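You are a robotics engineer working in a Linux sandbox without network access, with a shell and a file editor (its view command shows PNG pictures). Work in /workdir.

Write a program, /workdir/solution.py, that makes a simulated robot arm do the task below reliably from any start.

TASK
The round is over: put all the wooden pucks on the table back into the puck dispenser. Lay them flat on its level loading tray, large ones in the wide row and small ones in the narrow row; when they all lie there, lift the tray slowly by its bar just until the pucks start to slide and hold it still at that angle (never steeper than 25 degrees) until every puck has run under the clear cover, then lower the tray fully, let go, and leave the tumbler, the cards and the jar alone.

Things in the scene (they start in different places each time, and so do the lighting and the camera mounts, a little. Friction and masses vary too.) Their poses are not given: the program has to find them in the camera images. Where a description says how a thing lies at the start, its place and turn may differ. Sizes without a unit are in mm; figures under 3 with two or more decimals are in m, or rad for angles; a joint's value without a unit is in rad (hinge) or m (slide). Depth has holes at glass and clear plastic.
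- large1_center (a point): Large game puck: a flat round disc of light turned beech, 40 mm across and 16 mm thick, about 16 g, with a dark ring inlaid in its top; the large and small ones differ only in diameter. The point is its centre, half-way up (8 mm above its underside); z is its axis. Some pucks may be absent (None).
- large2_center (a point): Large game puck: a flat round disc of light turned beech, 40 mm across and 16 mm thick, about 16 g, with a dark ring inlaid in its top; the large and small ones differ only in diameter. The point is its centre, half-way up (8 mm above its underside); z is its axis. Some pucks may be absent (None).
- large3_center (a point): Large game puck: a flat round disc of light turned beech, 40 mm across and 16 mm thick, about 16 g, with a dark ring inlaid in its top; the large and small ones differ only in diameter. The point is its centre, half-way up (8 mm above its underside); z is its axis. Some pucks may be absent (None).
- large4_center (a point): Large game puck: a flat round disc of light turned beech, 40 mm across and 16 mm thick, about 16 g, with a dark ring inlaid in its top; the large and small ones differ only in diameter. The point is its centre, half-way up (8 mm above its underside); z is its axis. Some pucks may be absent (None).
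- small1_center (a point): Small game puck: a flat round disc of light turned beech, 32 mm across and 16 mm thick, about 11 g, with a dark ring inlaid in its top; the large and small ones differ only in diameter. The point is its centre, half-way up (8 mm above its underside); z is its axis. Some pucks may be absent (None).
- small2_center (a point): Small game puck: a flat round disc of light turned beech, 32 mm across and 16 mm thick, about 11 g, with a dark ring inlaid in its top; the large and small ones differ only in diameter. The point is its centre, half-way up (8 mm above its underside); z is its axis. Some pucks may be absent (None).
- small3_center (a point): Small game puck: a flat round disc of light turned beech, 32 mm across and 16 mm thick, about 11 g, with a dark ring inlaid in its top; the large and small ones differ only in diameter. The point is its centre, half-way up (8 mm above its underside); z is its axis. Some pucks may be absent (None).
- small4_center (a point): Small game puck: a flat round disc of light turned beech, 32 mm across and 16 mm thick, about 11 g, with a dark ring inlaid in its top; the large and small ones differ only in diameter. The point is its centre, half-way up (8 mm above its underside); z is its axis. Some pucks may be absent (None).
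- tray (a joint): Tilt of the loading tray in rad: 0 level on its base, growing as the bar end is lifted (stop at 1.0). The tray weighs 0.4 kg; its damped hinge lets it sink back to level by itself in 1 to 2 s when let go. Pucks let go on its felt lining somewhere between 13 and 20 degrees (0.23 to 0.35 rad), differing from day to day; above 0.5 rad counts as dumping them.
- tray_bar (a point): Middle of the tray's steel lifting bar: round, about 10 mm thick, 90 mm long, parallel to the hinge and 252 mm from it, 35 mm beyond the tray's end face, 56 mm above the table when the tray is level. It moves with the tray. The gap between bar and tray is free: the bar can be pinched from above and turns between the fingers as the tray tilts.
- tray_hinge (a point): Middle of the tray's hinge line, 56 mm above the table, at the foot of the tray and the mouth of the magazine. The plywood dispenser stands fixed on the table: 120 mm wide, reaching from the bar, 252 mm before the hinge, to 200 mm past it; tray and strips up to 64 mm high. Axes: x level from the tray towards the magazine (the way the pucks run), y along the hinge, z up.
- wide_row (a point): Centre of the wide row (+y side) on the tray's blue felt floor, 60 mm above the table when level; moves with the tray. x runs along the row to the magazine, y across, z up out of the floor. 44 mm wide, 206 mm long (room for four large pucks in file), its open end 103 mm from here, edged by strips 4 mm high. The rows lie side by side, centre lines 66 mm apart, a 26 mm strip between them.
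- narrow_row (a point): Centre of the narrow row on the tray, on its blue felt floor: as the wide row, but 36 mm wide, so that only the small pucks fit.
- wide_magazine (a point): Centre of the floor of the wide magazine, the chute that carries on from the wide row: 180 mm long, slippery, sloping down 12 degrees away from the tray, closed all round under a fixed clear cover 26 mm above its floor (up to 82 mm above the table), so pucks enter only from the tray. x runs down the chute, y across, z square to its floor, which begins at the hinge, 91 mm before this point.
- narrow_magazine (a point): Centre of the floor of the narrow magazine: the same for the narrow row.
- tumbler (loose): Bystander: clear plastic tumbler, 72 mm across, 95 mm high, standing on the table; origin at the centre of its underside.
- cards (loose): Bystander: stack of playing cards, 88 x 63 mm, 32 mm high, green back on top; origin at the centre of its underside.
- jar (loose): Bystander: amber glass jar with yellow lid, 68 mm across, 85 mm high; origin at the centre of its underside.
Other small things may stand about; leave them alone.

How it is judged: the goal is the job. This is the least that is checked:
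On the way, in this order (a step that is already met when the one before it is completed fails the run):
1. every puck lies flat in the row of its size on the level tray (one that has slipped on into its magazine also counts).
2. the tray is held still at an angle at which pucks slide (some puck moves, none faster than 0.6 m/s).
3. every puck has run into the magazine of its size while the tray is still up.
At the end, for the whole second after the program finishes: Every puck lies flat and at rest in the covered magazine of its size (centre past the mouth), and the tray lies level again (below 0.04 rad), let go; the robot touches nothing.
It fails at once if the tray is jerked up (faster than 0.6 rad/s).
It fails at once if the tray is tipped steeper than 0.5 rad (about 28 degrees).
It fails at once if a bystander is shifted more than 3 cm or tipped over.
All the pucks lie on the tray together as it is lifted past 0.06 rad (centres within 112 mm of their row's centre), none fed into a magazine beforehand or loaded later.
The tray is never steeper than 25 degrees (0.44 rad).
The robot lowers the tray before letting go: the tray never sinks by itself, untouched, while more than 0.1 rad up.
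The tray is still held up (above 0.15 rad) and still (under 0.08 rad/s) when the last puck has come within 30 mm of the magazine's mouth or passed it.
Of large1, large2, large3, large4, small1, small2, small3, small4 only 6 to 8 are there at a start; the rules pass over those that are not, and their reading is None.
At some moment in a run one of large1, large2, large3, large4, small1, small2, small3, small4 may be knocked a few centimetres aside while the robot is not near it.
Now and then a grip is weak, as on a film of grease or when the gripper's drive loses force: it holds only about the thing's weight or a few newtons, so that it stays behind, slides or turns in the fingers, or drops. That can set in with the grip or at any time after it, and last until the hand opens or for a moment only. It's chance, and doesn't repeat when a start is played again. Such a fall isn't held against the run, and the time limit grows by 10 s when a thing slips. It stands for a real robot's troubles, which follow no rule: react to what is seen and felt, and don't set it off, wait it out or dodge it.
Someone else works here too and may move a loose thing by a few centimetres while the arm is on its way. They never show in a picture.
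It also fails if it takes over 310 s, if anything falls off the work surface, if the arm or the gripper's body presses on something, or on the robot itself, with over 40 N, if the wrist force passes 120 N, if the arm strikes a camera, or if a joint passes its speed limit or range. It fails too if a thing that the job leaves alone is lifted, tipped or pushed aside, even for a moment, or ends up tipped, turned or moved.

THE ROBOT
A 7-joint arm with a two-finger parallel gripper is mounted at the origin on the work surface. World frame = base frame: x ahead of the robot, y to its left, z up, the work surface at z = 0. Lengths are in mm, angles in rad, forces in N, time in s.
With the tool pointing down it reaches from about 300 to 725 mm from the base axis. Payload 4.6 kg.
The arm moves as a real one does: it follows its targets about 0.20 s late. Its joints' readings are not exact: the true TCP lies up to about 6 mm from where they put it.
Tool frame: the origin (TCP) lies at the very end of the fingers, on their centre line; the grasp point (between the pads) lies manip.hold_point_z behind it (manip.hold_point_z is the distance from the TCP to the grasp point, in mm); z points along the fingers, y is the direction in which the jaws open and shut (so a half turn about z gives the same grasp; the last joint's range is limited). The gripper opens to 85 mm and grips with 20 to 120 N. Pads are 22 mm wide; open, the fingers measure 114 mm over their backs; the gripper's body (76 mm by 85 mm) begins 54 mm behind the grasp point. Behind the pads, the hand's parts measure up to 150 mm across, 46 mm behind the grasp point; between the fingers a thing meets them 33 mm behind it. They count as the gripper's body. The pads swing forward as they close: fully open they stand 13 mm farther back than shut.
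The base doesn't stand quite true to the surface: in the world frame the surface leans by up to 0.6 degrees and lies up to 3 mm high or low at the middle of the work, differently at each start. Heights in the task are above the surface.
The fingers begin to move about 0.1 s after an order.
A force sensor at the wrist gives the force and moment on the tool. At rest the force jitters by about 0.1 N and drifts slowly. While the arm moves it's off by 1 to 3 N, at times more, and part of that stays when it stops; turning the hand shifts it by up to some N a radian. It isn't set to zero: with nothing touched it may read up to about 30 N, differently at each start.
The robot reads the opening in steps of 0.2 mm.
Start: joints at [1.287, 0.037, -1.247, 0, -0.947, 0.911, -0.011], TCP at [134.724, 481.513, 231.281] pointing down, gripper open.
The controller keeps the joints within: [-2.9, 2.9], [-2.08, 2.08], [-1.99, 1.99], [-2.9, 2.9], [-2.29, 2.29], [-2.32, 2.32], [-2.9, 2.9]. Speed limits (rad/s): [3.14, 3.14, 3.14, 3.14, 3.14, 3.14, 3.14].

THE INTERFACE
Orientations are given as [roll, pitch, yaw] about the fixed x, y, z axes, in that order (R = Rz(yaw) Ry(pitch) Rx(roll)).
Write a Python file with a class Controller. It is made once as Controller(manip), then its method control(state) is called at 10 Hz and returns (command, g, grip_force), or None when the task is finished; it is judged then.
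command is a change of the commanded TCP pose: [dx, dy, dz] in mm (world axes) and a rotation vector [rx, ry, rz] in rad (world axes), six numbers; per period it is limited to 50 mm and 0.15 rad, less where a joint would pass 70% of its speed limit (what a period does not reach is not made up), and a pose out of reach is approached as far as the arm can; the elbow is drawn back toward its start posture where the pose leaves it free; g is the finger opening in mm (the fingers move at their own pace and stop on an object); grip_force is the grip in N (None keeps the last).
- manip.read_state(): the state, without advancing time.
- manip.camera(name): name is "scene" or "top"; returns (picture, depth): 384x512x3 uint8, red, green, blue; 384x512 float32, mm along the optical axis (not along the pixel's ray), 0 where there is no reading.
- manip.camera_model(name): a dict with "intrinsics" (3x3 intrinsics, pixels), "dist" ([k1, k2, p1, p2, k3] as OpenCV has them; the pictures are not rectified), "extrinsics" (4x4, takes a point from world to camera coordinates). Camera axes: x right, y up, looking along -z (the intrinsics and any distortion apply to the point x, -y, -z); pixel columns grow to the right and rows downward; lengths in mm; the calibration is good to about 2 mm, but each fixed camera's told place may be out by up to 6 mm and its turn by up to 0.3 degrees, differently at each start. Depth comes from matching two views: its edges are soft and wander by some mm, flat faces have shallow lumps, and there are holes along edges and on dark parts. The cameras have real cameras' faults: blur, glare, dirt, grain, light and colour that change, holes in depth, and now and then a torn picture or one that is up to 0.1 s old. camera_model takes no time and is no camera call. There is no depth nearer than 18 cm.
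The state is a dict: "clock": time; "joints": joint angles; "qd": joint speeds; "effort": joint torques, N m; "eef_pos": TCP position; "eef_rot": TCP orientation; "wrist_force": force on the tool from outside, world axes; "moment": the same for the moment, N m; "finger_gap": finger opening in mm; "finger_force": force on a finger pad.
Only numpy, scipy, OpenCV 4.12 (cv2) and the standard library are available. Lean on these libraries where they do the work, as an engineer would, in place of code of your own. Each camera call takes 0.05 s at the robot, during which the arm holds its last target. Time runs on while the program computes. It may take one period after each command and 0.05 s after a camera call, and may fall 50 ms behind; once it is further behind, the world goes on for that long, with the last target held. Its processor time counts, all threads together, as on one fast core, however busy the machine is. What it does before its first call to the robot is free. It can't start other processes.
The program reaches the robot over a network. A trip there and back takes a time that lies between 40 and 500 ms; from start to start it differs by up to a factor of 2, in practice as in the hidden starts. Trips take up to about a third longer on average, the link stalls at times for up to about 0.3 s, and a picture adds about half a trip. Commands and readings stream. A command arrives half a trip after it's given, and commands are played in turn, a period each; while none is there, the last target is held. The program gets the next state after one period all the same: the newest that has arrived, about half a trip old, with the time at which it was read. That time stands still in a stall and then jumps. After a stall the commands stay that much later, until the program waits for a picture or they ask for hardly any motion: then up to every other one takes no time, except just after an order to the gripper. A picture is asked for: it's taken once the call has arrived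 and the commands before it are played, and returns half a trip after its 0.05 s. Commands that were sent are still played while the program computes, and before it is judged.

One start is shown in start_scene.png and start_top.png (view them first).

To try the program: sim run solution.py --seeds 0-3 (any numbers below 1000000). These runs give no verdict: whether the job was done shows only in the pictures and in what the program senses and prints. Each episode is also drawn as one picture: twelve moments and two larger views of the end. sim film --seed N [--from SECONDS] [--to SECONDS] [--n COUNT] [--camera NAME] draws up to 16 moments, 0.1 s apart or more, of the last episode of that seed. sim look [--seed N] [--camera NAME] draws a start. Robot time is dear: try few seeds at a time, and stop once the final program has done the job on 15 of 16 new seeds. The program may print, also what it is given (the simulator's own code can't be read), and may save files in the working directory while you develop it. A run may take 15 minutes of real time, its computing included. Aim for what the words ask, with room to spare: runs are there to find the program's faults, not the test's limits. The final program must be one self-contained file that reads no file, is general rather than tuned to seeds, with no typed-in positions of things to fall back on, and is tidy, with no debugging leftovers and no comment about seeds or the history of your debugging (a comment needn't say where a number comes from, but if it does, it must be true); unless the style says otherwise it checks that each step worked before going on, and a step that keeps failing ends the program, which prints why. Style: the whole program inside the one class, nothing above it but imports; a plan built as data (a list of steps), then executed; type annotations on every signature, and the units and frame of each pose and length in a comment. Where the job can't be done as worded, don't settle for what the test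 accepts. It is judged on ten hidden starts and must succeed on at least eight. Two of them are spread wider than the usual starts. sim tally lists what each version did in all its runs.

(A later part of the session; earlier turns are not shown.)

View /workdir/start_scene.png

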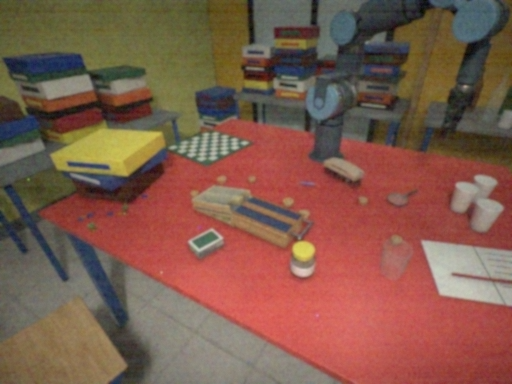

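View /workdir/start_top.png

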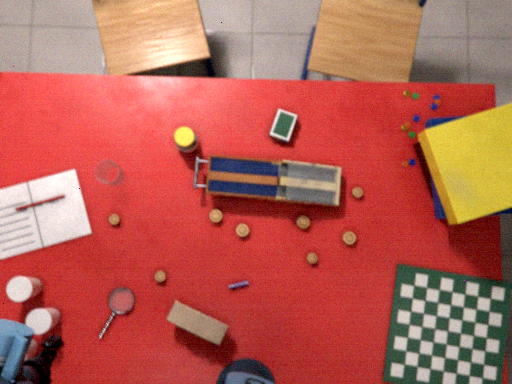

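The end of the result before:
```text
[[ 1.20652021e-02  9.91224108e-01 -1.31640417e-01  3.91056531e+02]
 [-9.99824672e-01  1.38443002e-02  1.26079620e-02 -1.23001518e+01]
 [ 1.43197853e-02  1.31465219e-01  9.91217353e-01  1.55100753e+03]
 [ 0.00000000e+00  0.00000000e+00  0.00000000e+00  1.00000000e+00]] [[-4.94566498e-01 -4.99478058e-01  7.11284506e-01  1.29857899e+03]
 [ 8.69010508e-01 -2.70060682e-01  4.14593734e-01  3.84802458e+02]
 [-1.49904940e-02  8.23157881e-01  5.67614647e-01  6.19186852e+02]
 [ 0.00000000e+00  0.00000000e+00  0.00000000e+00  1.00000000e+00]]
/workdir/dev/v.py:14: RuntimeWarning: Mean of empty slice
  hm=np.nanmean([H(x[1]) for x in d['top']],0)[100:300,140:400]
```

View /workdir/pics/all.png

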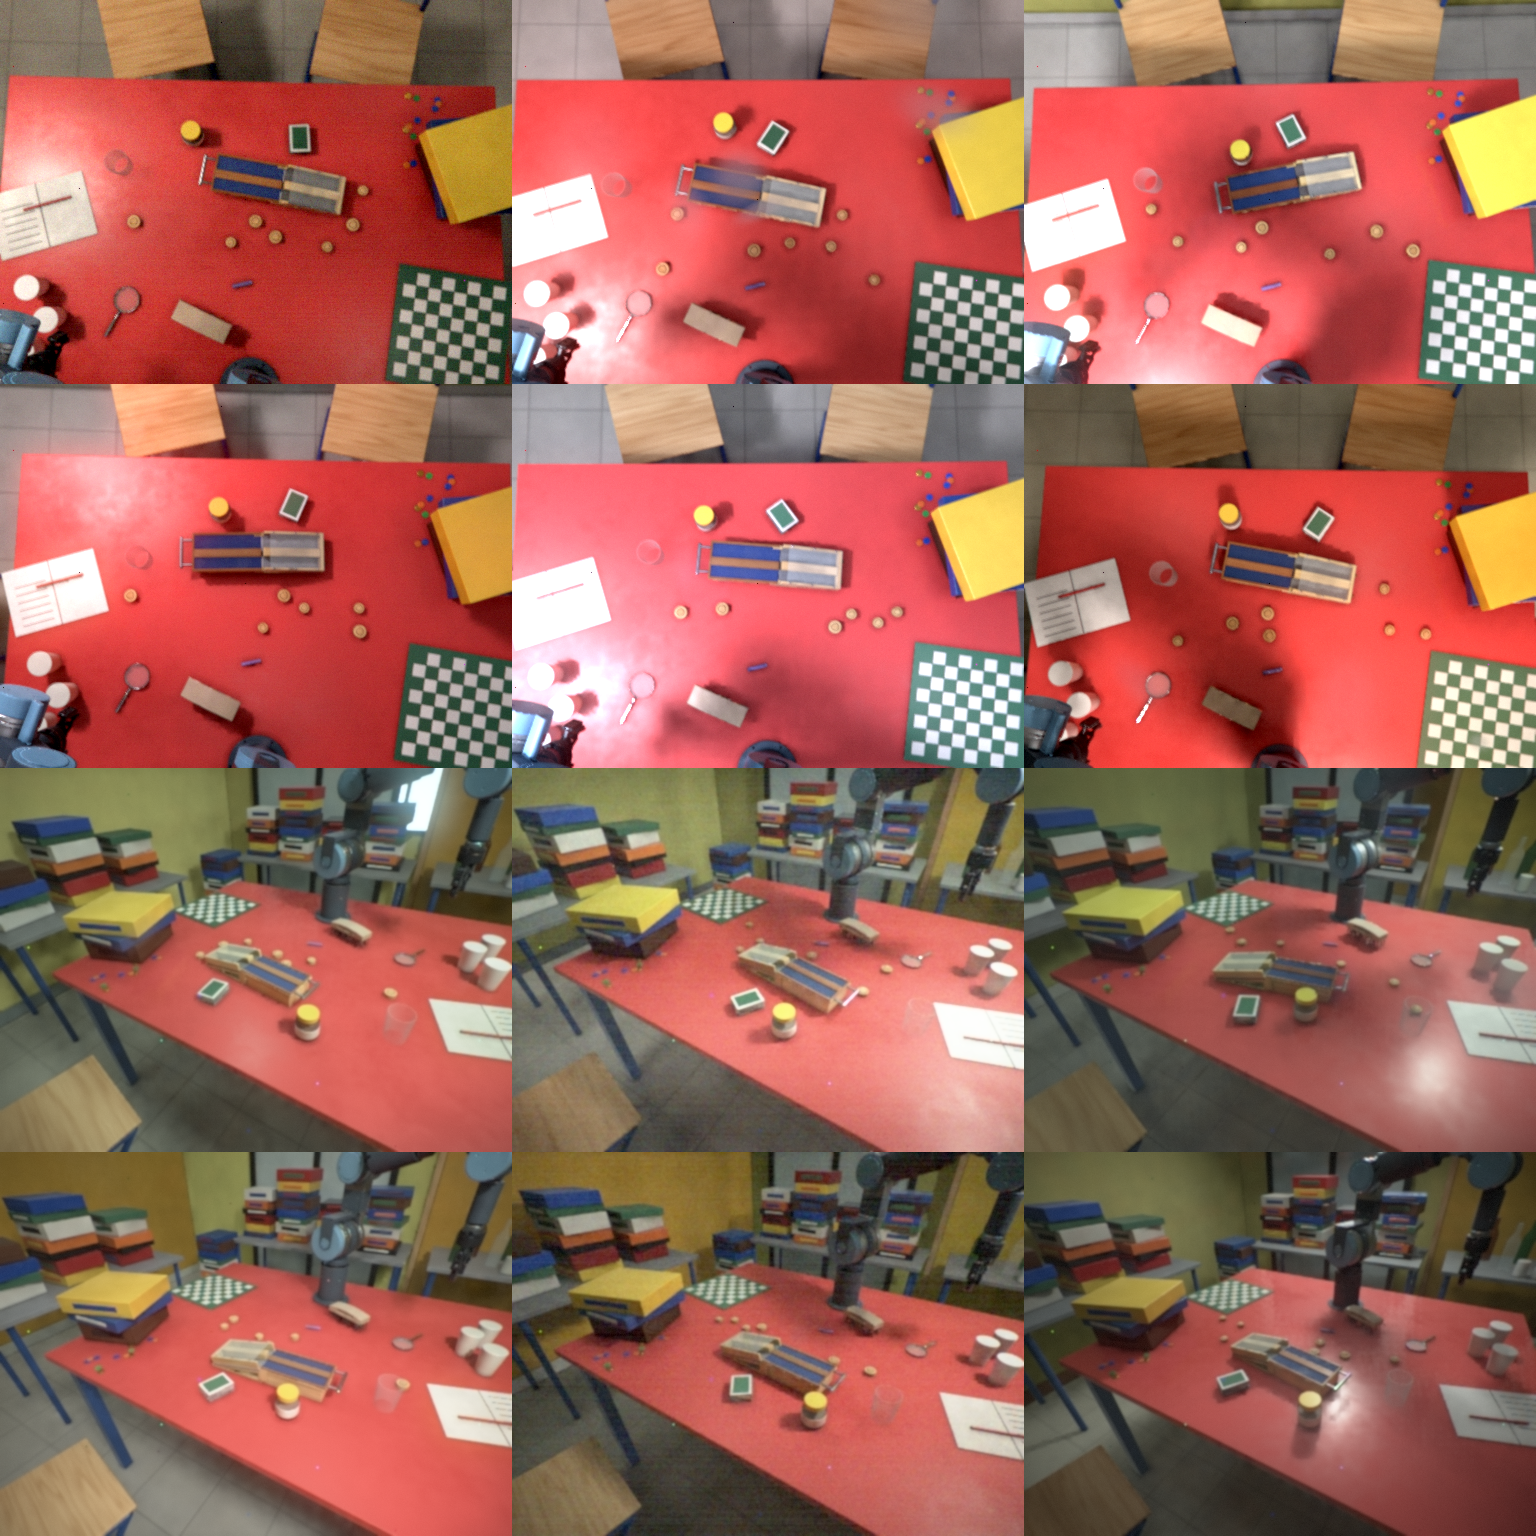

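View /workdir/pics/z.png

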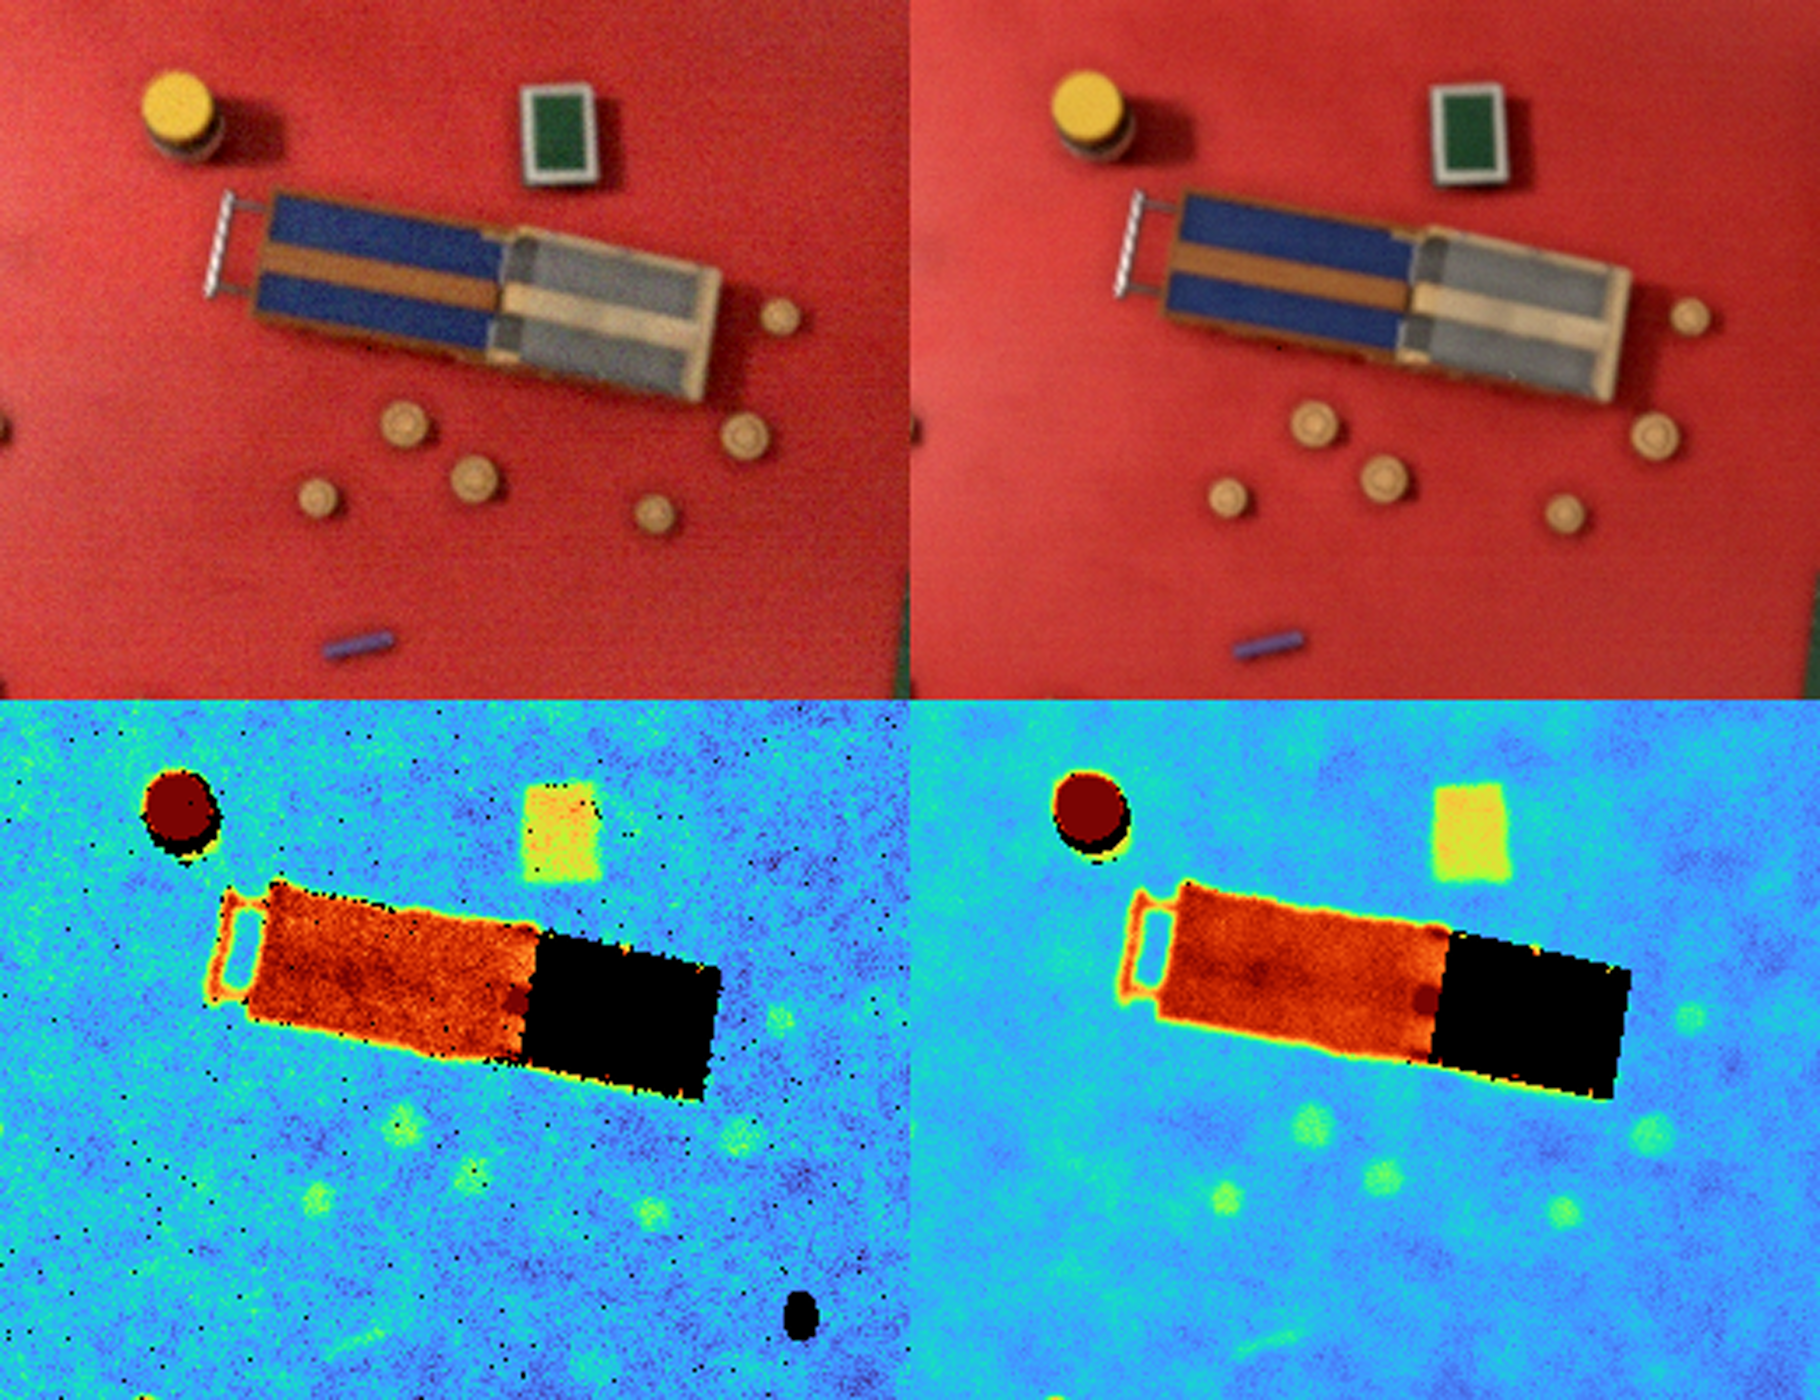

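```bash
cd /workdir; cat > dev/v2.py <<'E'
import pickle,glob,cv2,numpy as np,warnings
from scipy import optimize,ndimage,special
warnings.simplefilter('ignore')
fs=sorted(glob.glob('data/g_*'))
D=[pickle.load(open(f,'rb')) for f in fs]
def cloud(m,de):
    E=np.linalg.inv(m['extrinsics'])
    u,v=np.meshgrid(np.arange(512),np.arange(384))
    p=cv2.undistortPoints(np.stack([u,v],-1).reshape(-1,1,2).astype(float),m['intrinsics'],m['dist']).reshape(384,512,2)
    return np.stack([p[...,0]*de,-p[...,1]*de,-de],-1)@E[:3,:3].T+E[:3,3]
def proj(m,P):
    c=(P@m['extrinsics'][:3,:3].T+m['extrinsics'][:3,3])*[1,-1,-1]
    return cv2.projectPoints(c.reshape(-1,3),np.zeros(3),np.zeros(3),m['intrinsics'],m['dist'])[0].reshape(*P.shape[:-1],2).astype('f4')
out=[];hs=[]
for d in D:
    m=d['top_model']
    de=np.nanmedian([np.where(x[1]>0,x[1],np.nan) for x in d['top']],0)
    P=cloud(m,de); im=np.mean([x[0] for x in d['top']],0).astype('f4')
    k=(abs(P[...,2])<20)&(P[...,0]>200)&(P[...,0]<800)&(abs(P[...,1])<500)
    Q=P[k];A=np.c_[Q[:,:2]-[500,0],np.ones(len(Q))]
    pl=optimize.least_squares(lambda p:A@p-Q[:,2],np.zeros(3),loss='cauchy',f_scale=2).x
    h=P[...,2]-(P[...,0]-500)*pl[0]-P[...,1]*pl[1]-pl[2]
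    o=cv2.applyColorMap(np.clip((np.nan_to_num(h)+10)*8,0,255).astype('u1'),cv2.COLORMAP_TURBO);o[np.isnan(h)]=0;hs.append(o)
    blue=(im[...,2]-im[...,0])/(im.sum(-1))
    k=(blue>.08)&(abs(h-60)<10)&(abs(P[...,1])<400)&(P[...,0]>300)&(P[...,0]<800)
    (cx,cy),(w,l),a=cv2.minAreaRect(P[k][:,:2].astype('f4'))
    a=np.radians(a if w>l else a+90)
    if np.sin(a)>0:a+=np.pi
    print(pl,cx,cy,w,l,np.degrees(a),np.median(h[k]))
    X,Y=np.meshgrid(np.arange(-180,330,.5),np.arange(80,-80,-.5))
    W=np.stack([cx+X*np.cos(a)-Y*np.sin(a),cy+X*np.sin(a)+Y*np.cos(a),X*0],-1)
    W[...,2]=(W[...,0]-500)*pl[0]+W[...,1]*pl[1]+pl[2]+61
    o=cv2.remap(im,proj(m,W),None,cv2.INTER_CUBIC)
    o2=cv2.remap(np.mean([x[0] for x in d['scene']],0).astype('f4'),proj(d['scene_model'],W),None,cv2.INTER_CUBIC)
    out.append(np.hstack([o,o2]))
cv2.imwrite('pics/z.png',np.vstack(out)[...,::-1].clip(0,255).astype('u1'))
cv2.imwrite('pics/all.png',np.vstack([np.hstack(hs[:3]),np.hstack(hs[3:])]))
E
python3 dev/v2.py
cat > dev/dyn.py <<'E'
import numpy as np, pickle
from scipy.spatial.transform import Rotation as R
class Controller:
    def __init__(s, manip):
        s.m=manip; s.g=85; s.gen=s.run(); s.log=[]
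    def control(s, st):
        s.st=st
        if not s.log: s.p=st['eef_pos'].copy(); s.r=R.from_euler('xyz',st['eef_rot'])
        s.log.append((st,s.p.copy(),s.g))
        c=next(s.gen,None)
        if c is None:
            pickle.dump(s.log,open('/workdir/data/dyn.pkl','wb'));return None
        return c,s.g,20
    def mv(s,p,yaw,T):
        n=int(T*10);p0=s.p.copy();rv=(R.from_euler('xyz',[np.pi,0,yaw])*s.r.inv()).as_rotvec();l=0
        for i in range(1,n+1):
            u=(1-np.cos(np.pi*i/n))/2
            d=(np.array(p)-p0)*(u-l);r=rv*(u-l);l=u
            s.p+=d;s.r=R.from_rotvec(r)*s.r
            yield np.r_[d,r]
    def w(s,n,pr=False):
        for i in range(n):
            yield np.zeros(6)
            if pr:s.pr()
    def pr(s):
        st=s.st
        print(round(st['clock'],2),s.p.round(1),(st['eef_pos']-s.p).round(2),st['wrist_force'].round(1),round(st['finger_gap'],1),round(st['finger_force'],1))
    def run(s):
        yield from s.mv([400,300,150],1.5,1.5)
        yield from s.w(8,True);print(s.st['joints'],s.st['eef_rot'])
        yield from s.mv([400,200,40],1.5,1.5)
        s.g=0
        yield from s.w(12,True)
        f=s.st['wrist_force'][2]
        yield from s.mv([400,200,14],1.5,.8)
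        yield from s.w(4,True)
        f=s.st['wrist_force'][2]
        for i in range(60):
            s.p[2]-=.5
            yield np.array([0,0,-.5,0,0,0]); s.pr()
            if s.st['wrist_force'][2]-f>8:break
        yield from s.w(8,True)
        for g in (0,25,45,60,85):
            s.g=g
            yield from s.mv(s.p+[0,0,5],1.5,.5)
            yield from s.w(8)
            f=s.st['wrist_force'][2]
            for i in range(60):
                s.p[2]-=.5
                yield np.array([0,0,-.5,0,0,0])
                if s.st['wrist_force'][2]-f>5:break
            print('gap',g,s.st['wrist_force'][2]-f);s.pr()
        yield from s.mv([400,200,140],1.5,.8)
        yield from s.mv([620,150,140],1.5,1.2)
        yield from s.w(8,True);print(s.st['joints'],s.st['eef_rot'])
        pickle.dump([s.m.camera('top'),s.m.camera('scene')],open('/workdir/data/dynim.pkl','wb'))
E
sim run dev/dyn.py --seeds 2; ls pics
```

View /workdir/pics/all.png

View /workdir/pics/z.png

```text
[3.90161940e-03 6.97524683e-03 6.58511178e+00] 646.1607666015625 11.413360595703125 205.42083740234375 102.4150161743164 260.69861602783203 58.9252857455725
[-1.97611409e-03  6.60296843e-03  7.18230232e+00] 606.1303100585938 121.34886169433594 203.51419067382812 95.00017547607422 252.00726318359378 60.25764828416307
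[-1.17223798e-02  3.56496091e-03  5.96785588e+00] 608.6217651367188 50.42864227294922 101.32044982910156 207.9268035888672 280.24496936798096 60.49236014501881
[ 0.00846054 -0.00072759 -0.02751681] 653.6654663085938 96.86365509033203 98.16976165771484 190.5540008544922 272.1406135559082 60.10950636637053
[-0.0017397   0.00894103  0.75462635] 634.0615844726562 58.93236541748047 209.26466369628906 103.71321868896484 264.3739776611328 59.84040608970714
[-0.00724195  0.00077238 -0.28157573] 634.1759643554688 76.12862396240234 204.47784423828125 99.02178955078125 260.14060974121094 59.948293006144
seed 2: ran (29.03 s)
  peaks (forces smoothed over 0.04 s; joint_speed as a share of its limit): {'wrist_N': 32.72, 'joint_speed': 0.28}
  printed:
    1.58 [400. 300. 150.] [-9.23  5.18  2.37] [ -0.3  -5.3 -22.3] 84.9 0.0
    1.68 [400. 300. 150.] [-3.84  1.87  1.  ] [ -0.4  -6.  -22.5] 84.9 0.0
    1.78 [400. 300. 150.] [-1.54  0.66  0.53] [ -0.5  -5.5 -22.5] 84.9 0.0
    1.88 [400. 300. 150.] [-0.63  0.31  0.39] [ -0.5  -5.8 -22.1] 84.9 0.0
    1.98 [400. 300. 150.] [-0.31  0.27  0.3 ] [ -0.7  -5.5 -22. ] 84.9 0.0
    2.08 [400. 300. 150.] [-0.14  0.26  0.27] [ -0.6  -5.7 -22.2] 84.9 0.0
    2.18 [400. 300. 150.] [-0.    0.24  0.26] [ -0.5  -5.5 -22.1] 84.9 0.0
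    2.28 [400. 300. 150.] [0.05 0.23 0.24] [ -0.5  -5.8 -22. ] 84.9 0.0
    [ 6.32148039e-01  3.73359262e-02 -1.41678569e+00  4.03686621e-04
     -9.22793383e-01  7.64169274e-01 -8.67940531e-01] [ 3.14146394e+00 -6.34543767e-04  1.50010160e+00]
    3.88 [400. 200.  40.] [0.03 3.28 3.68] [ -0.8  -5.5 -21.8] 84.9 0.0
    3.98 [400. 200.  40.] [0.1  1.45 1.66] [ -0.3  -5.5 -22.2] 78.4 0.0
    4.08 [400. 200.  40.] [0.14 0.76 0.84] [ -0.3  -6.  -22.1] 64.7 0.0
    4.18 [400. 200.  40.] [0.13 0.47 0.52] [ -0.6  -5.6 -21.8] 49.9 0.0
    4.28 [400. 200.  40.] [0.13 0.36 0.38] [ -0.3  -5.6 -21.8] 34.4 0.0
    4.38 [400. 200.  40.] [0.15 0.32 0.3 ] [ -0.4  -5.7 -21.8] 18.4 0.0
    4.48 [400. 200.  40.] [0.2  0.33 0.28] [ -0.6  -5.6 -21.8] 2.9 0.0
    4.58 [400. 200.  40.] [0.27 0.34 0.27] [ -0.4  -5.6 -21.6] 0.0 0.0
    4.68 [400. 200.  40.] [0.32 0.36 0.24] [ -0.4  -5.8 -21.9] 0.0 0.0
    4.78 [400. 200.  40.] [0.41 0.4  0.26] [ -0.3  -5.5 -21.8] 0.0 0.0
    4.88 [400. 200.  40.] [0.28 0.3  0.23] [ -0.4  -5.7 -21.9] 0.0 0.0
    4.98 [400. 200.  40.] [0.21 0.28 0.23] [ -0.4  -5.7 -22.3] 0.0 0.0
    5.88 [400. 200.  14.] [0.01 0.19 2.8 ] [ -0.2  -6.2 -22.1] 0.0 0.0
    5.98 [400. 200.  14.] [0.02 0.2  1.25] [ -0.6  -5.6 -22. ] 0.0 0.0
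    6.08 [400. 200.  14.] [0.06 0.22 0.65] [ -0.7  -5.9 -22.2] 0.0 0.0
    6.18 [400. 200.  14.] [0.09 0.21 0.42] [ -0.7  -5.5 -22. ] 0.0 0.0
    6.28 [400.  200.   13.5] [0.13 0.23 0.84] [ -0.6  -5.6 -22. ] 0.0 0.0
    6.38 [400. 200.  13.] [0.1  0.23 1.16] [ -0.6  -5.6 -22. ] 0.0 0.0
    6.48 [400.  200.   12.5] [0.11 0.23 1.3 ] [ -0.5  -5.6 -21.9] 0.0 0.0
    6.58 [400. 200.  12.] [0.09 0.22 1.35] [ -0.4  -5.9 -22.2] 0.0 0.0
    6.68 [400.  200.   11.5] [0.09 0.21 1.36] [ -0.7  -5.6 -22.2] 0.0 0.0
    6.78 [400. 200.  11.] [0.08 0.23 1.37] [ -0.4  -5.9 -22.1] 0.0 0.0
    6.88 [400.  200.   10.5] [0.08 0.21 1.37] [ -0.3  -5.7 -21.9] 0.0 0.0
    6.98 [400. 200.  10.] [0.09 0.22 1.38] [ -0.4  -5.7 -21.8] 0.0 0.0
    7.08 [400.  200.    9.5] [0.1  0.22 1.38] [ -0.7  -5.5 -21.8] 0.0 0.0
    7.18 [400. 200.   9.] [0.08 0.22 1.38] [ -0.7  -5.7 -21.8] 0.0 0.0
    7.28 [400.  200.    8.5] [0.08 0.21 1.37] [ -0.9  -5.8 -21.8] 0.0 0.0
    7.38 [400. 200.   8.] [0.07 0.23 1.37] [ -0.5  -5.6 -22. ] 0.0 0.0
    7.48 [400.  200.    7.5] [0.08 0.2  1.37] [ -0.6  -5.6 -22.1] 0.0 0.0
    7.58 [400. 200.   7.] [0.1  0.22 1.39] [ -0.4  -5.6 -21.8] 0.0 0.0
    7.68 [400.  200.    6.5] [0.09 0.21 1.38] [ -0.6  -6.1 -22. ] 0.0 0.0
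    7.78 [400. 200.   6.] [0.07 0.22 1.36] [ -0.9  -5.7 -22.1] 0.0 0.0
    7.88 [400.  200.    5.5] [0.08 0.23 1.38] [ -0.7  -6.  -22. ] 0.0 0.0
    7.98 [400. 200.   5.] [0.09 0.22 1.38] [ -0.5  -5.6 -22. ] 0.0 0.0
    8.08 [400.  200.    4.5] [0.08 0.23 1.38] [ -0.7  -5.5 -21.8] 0.0 0.0
    8.18 [400. 200.   4.] [0.08 0.23 1.38] [ -0.5  -6.  -21.9] 0.0 0.0
    8.28 [400.  200.    3.5] [0.08 0.22 1.36] [ -0.5  -5.6 -22. ] 0.0 0.0
    8.38 [400. 200.   3.] [0.09 0.21 1.38] [ -0.7  -5.8 -21.8] 0.0 0.0
    8.48 [400.  200.    2.5] [0.11 0.21 1.38] [ -0.3  -5.8 -22. ] 0.0 0.0
    8.58 [400. 200.   2.] [0.08 0.2  1.36] [ -0.5  -5.7 -22.2] 0.0 0.0
    8.68 [400.  200.    1.5] [0.07 0.22 1.36] [ -0.3  -5.7 -22. ] 0.0 0.0
    8.78 [400. 200.   1.] [0.08 0.21 1.37] [ -0.5  -5.8 -22.1] 0.0 0.0
    8.88 [400.  200.    0.5] [0.1  0.23 1.38] [ -0.5  -5.8 -22. ] 0.0 0.0
    8.98 [400. 200.   0.] [0.08 0.2  1.37] [ -0.5  -5.8 -22. ] 0.0 0.0
    9.08 [400.  200.   -0.5] [0.08 0.22 1.38] [ -0.4  -5.6 -22.1] 0.0 0.0
    9.18 [400. 200.  -1.] [0.09 0.23 1.39] [ -0.4  -5.7 -22.2] 0.0 0.0
    9.28 [400.  200.   -1.5] [0.07 0.2  1.36] [ -0.4  -5.9 -22.1] 0.0 0.0
    9.38 [400. 200.  -2.] [0.08 0.21 1.37] [ -0.8  -5.9 -21.8] 0.0 0.0
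    9.48 [400.  200.   -2.5] [0.1  0.21 1.39] [ -0.7  -5.6 -22. ] 0.0 0.0
    9.58 [400. 200.  -3.] [0.07 0.21 1.37] [ -0.4  -5.8 -22. ] 0.0 0.0
    9.68 [400.  200.   -3.5] [0.08 0.19 1.36] [ -0.3  -5.7 -21.8] 0.0 0.0
    9.78 [400. 200.  -4.] [0.09 0.23 1.4 ] [ -1.8  -6.3 -13.5] 0.0 4.4
    9.88 [400. 200.  -4.] [0.11 0.22 1.36] [-5.  -8.3 -3.1] 0.0 9.5
    9.98 [400. 200.  -4.] [0.15 0.23 1.34] [-7.5 -8.9  3.5] 0.0 12.7
    10.08 [400. 200.  -4.] [0.16 0.22 1.33] [-8.1 -9.5  5.9] 0.0 13.8
    10.18 [400. 200.  -4.] [0.18 0.25 1.34] [ -8.8 -10.1   6.4] 0.0 14.2
    10.28 [400. 200.  -4.] [0.17 0.23 1.33] [-8.9 -9.9  6.6] 0.0 14.2
    10.38 [400. 200.  -4.] [0.17 0.24 1.33] [-9.2 -9.8  6.6] 0.0 14.2
    10.48 [400. 200.  -4.] [0.16 0.23 1.33] [ -9.4 -10.4   6.4] 0.0 14.2
    10.58 [400. 200.  -4.] [0.18 0.25 1.33] [ -9.3 -10.8   6.4] 0.0 14.3
    gap 0 18.277850922819887
    12.98 [400.  200.   -4.5] [0.14 0.16 1.87] [-4.8 -8.3 -3.9] 0.0 9.2
    gap 25 15.44943250214703
    15.28 [400.  200.   -4.5] [0.07 0.18 1.76] [-4.  -6.9 -6.9] 24.9 7.5
    gap 45 14.790748320854535
    17.98 [400.  200.   -6.5] [0.09 0.26 1.72] [-3.5 -6.9 -7.2] 45.0 7.4
    gap 60 8.483241221419153
    20.78 [400. 200.  -9.] [0.08 0.25 1.43] [ -1.8  -6.1 -13.7] 60.0 4.3
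    gap 85 11.372396991444448
    24.68 [400. 200. -17.] [0.13 0.17 1.54] [ -2.5  -6.4 -10.7] 85.1 5.6
    26.78 [620. 150. 140.] [-10.61   2.43  -0.11] [  0.2  -6.1 -21.3] 84.9 0.0
    26.88 [620. 150. 140.] [-4.27  0.84 -0.2 ] [ -0.2  -6.1 -22.3] 84.9 0.0
    26.98 [620. 150. 140.] [-1.73  0.35  0.03] [ -0.9  -5.5 -22.5] 84.9 0.0
    27.08 [620. 150. 140.] [-0.71  0.26  0.22] [ -0.6  -5.4 -22.3] 84.9 0.0
    27.18 [620. 150. 140.] [-0.27  0.24  0.29] [ -0.6  -5.6 -22. ] 84.9 0.0
    27.28 [620. 150. 140.] [-0.07  0.24  0.29] [ -0.6  -5.5 -22.3] 84.9 0.0
    27.38 [620. 150. 140.] [0.06 0.24 0.31] [ -0.8  -5.6 -22.3] 84.9 0.0
    27.48 [620. 150. 140.] [0.16 0.22 0.33] [ -0.8  -5.8 -21.9] 84.9 0.0
    [ 2.28448512e-01  4.82672747e-01 -9.75396108e-01  5.04969640e-04
     -7.01730466e-01  9.81363621e-01 -1.27156847e+00] [ 3.14132995e+00 -6.06152918e-04  1.50003986e+00]
seed 2 drawn, picture: /workdir/pics/film_7_2.png
1 run
all.png
film_7_2.png
z.png
```

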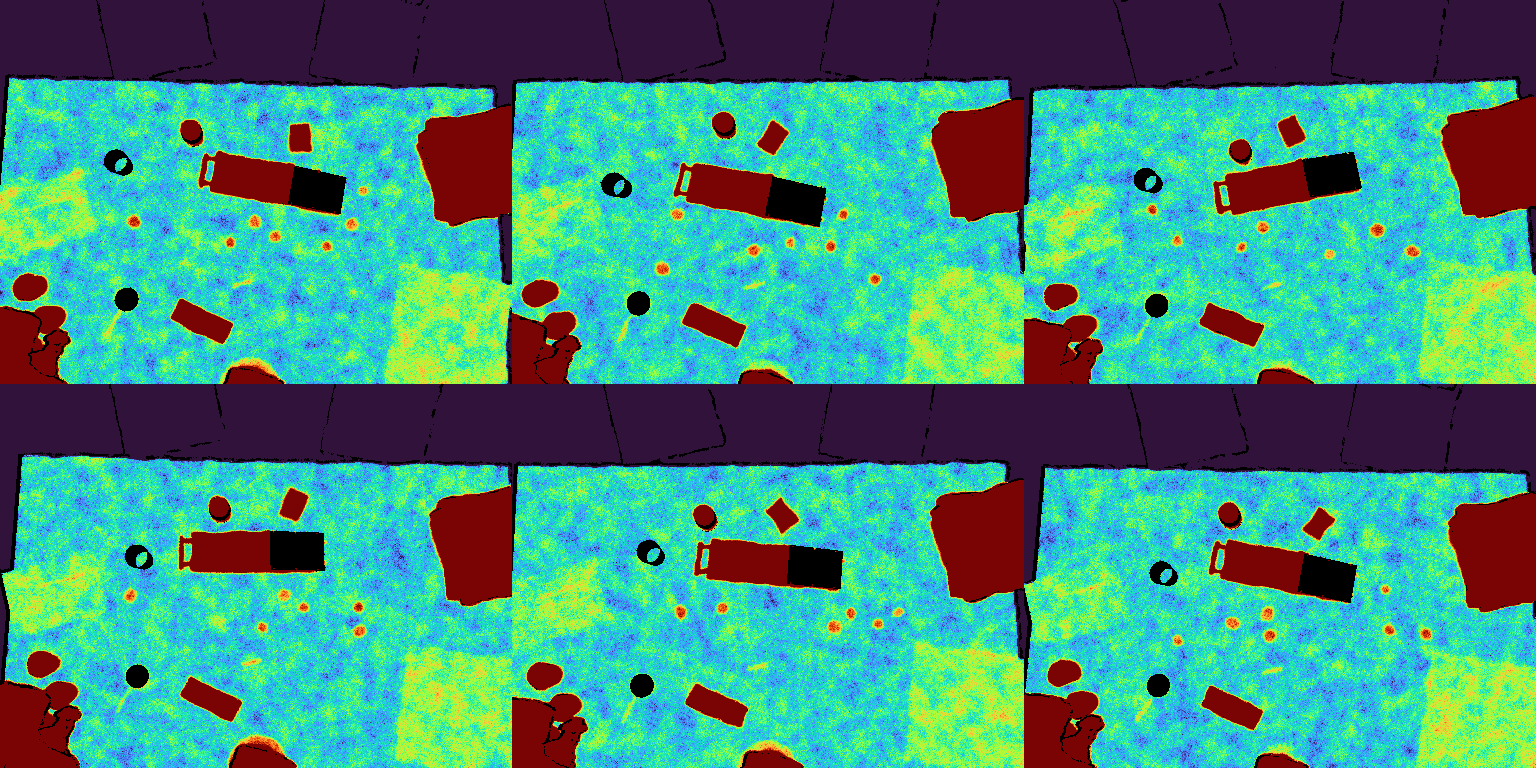

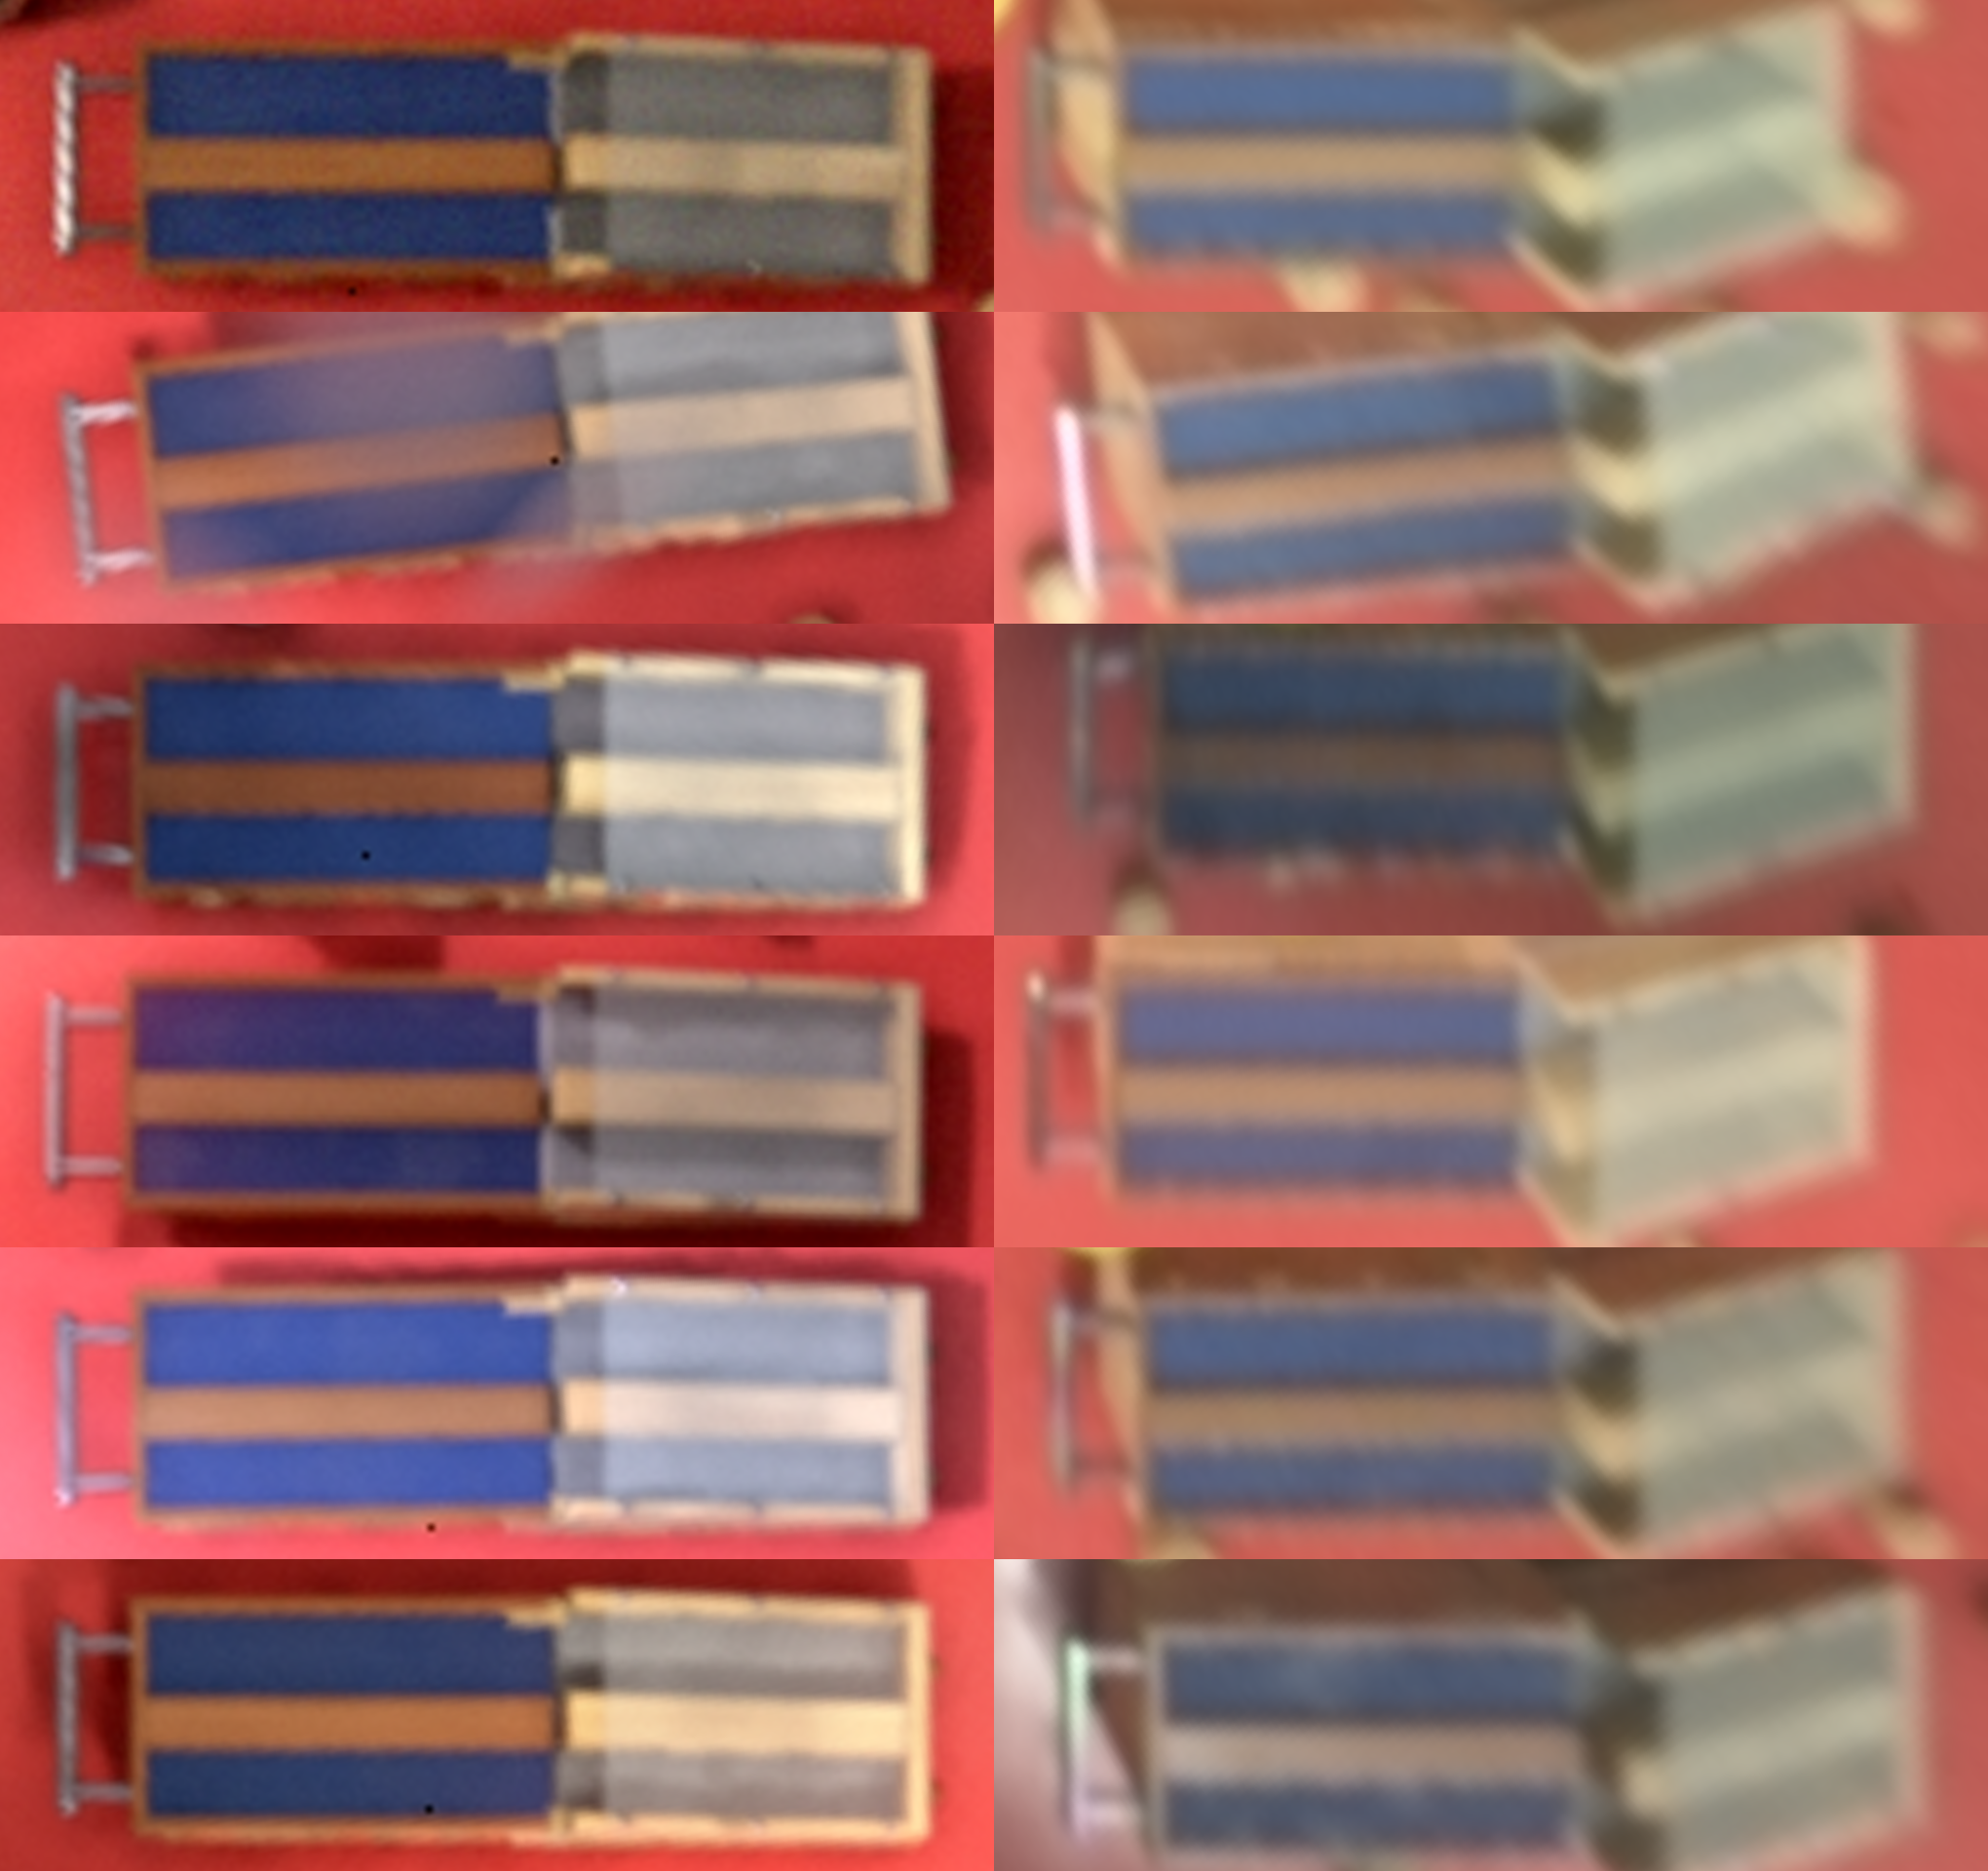

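```bash
cd /workdir; sim look --seed 2 --camera top; sim look --seed 2 --camera foo; python3 -c "
import pickle,cv2,numpy as np,glob
a=pickle.load(open('data/dynim.pkl','rb'))
cv2.imwrite('pics/z.png',cv2.resize(np.hstack([a[0][0],a[1][0]])[...,::-1],None,fx=1.8,fy=1.8))
for f in glob.glob('pics/*'):print(f,cv2.imread(f).shape)"
```

View /workdir/pics/film_7_2.png

View /workdir/pics/z.png

```text
picture: /workdir/pics/look_1.png
pics/film_7_2.png (1125, 1200, 3)
pics/z.png (691, 1843, 3)
pics/all.png (768, 1536, 3)
pics/look_1.png (384, 512, 3)
refused: cameras: scene, top
```

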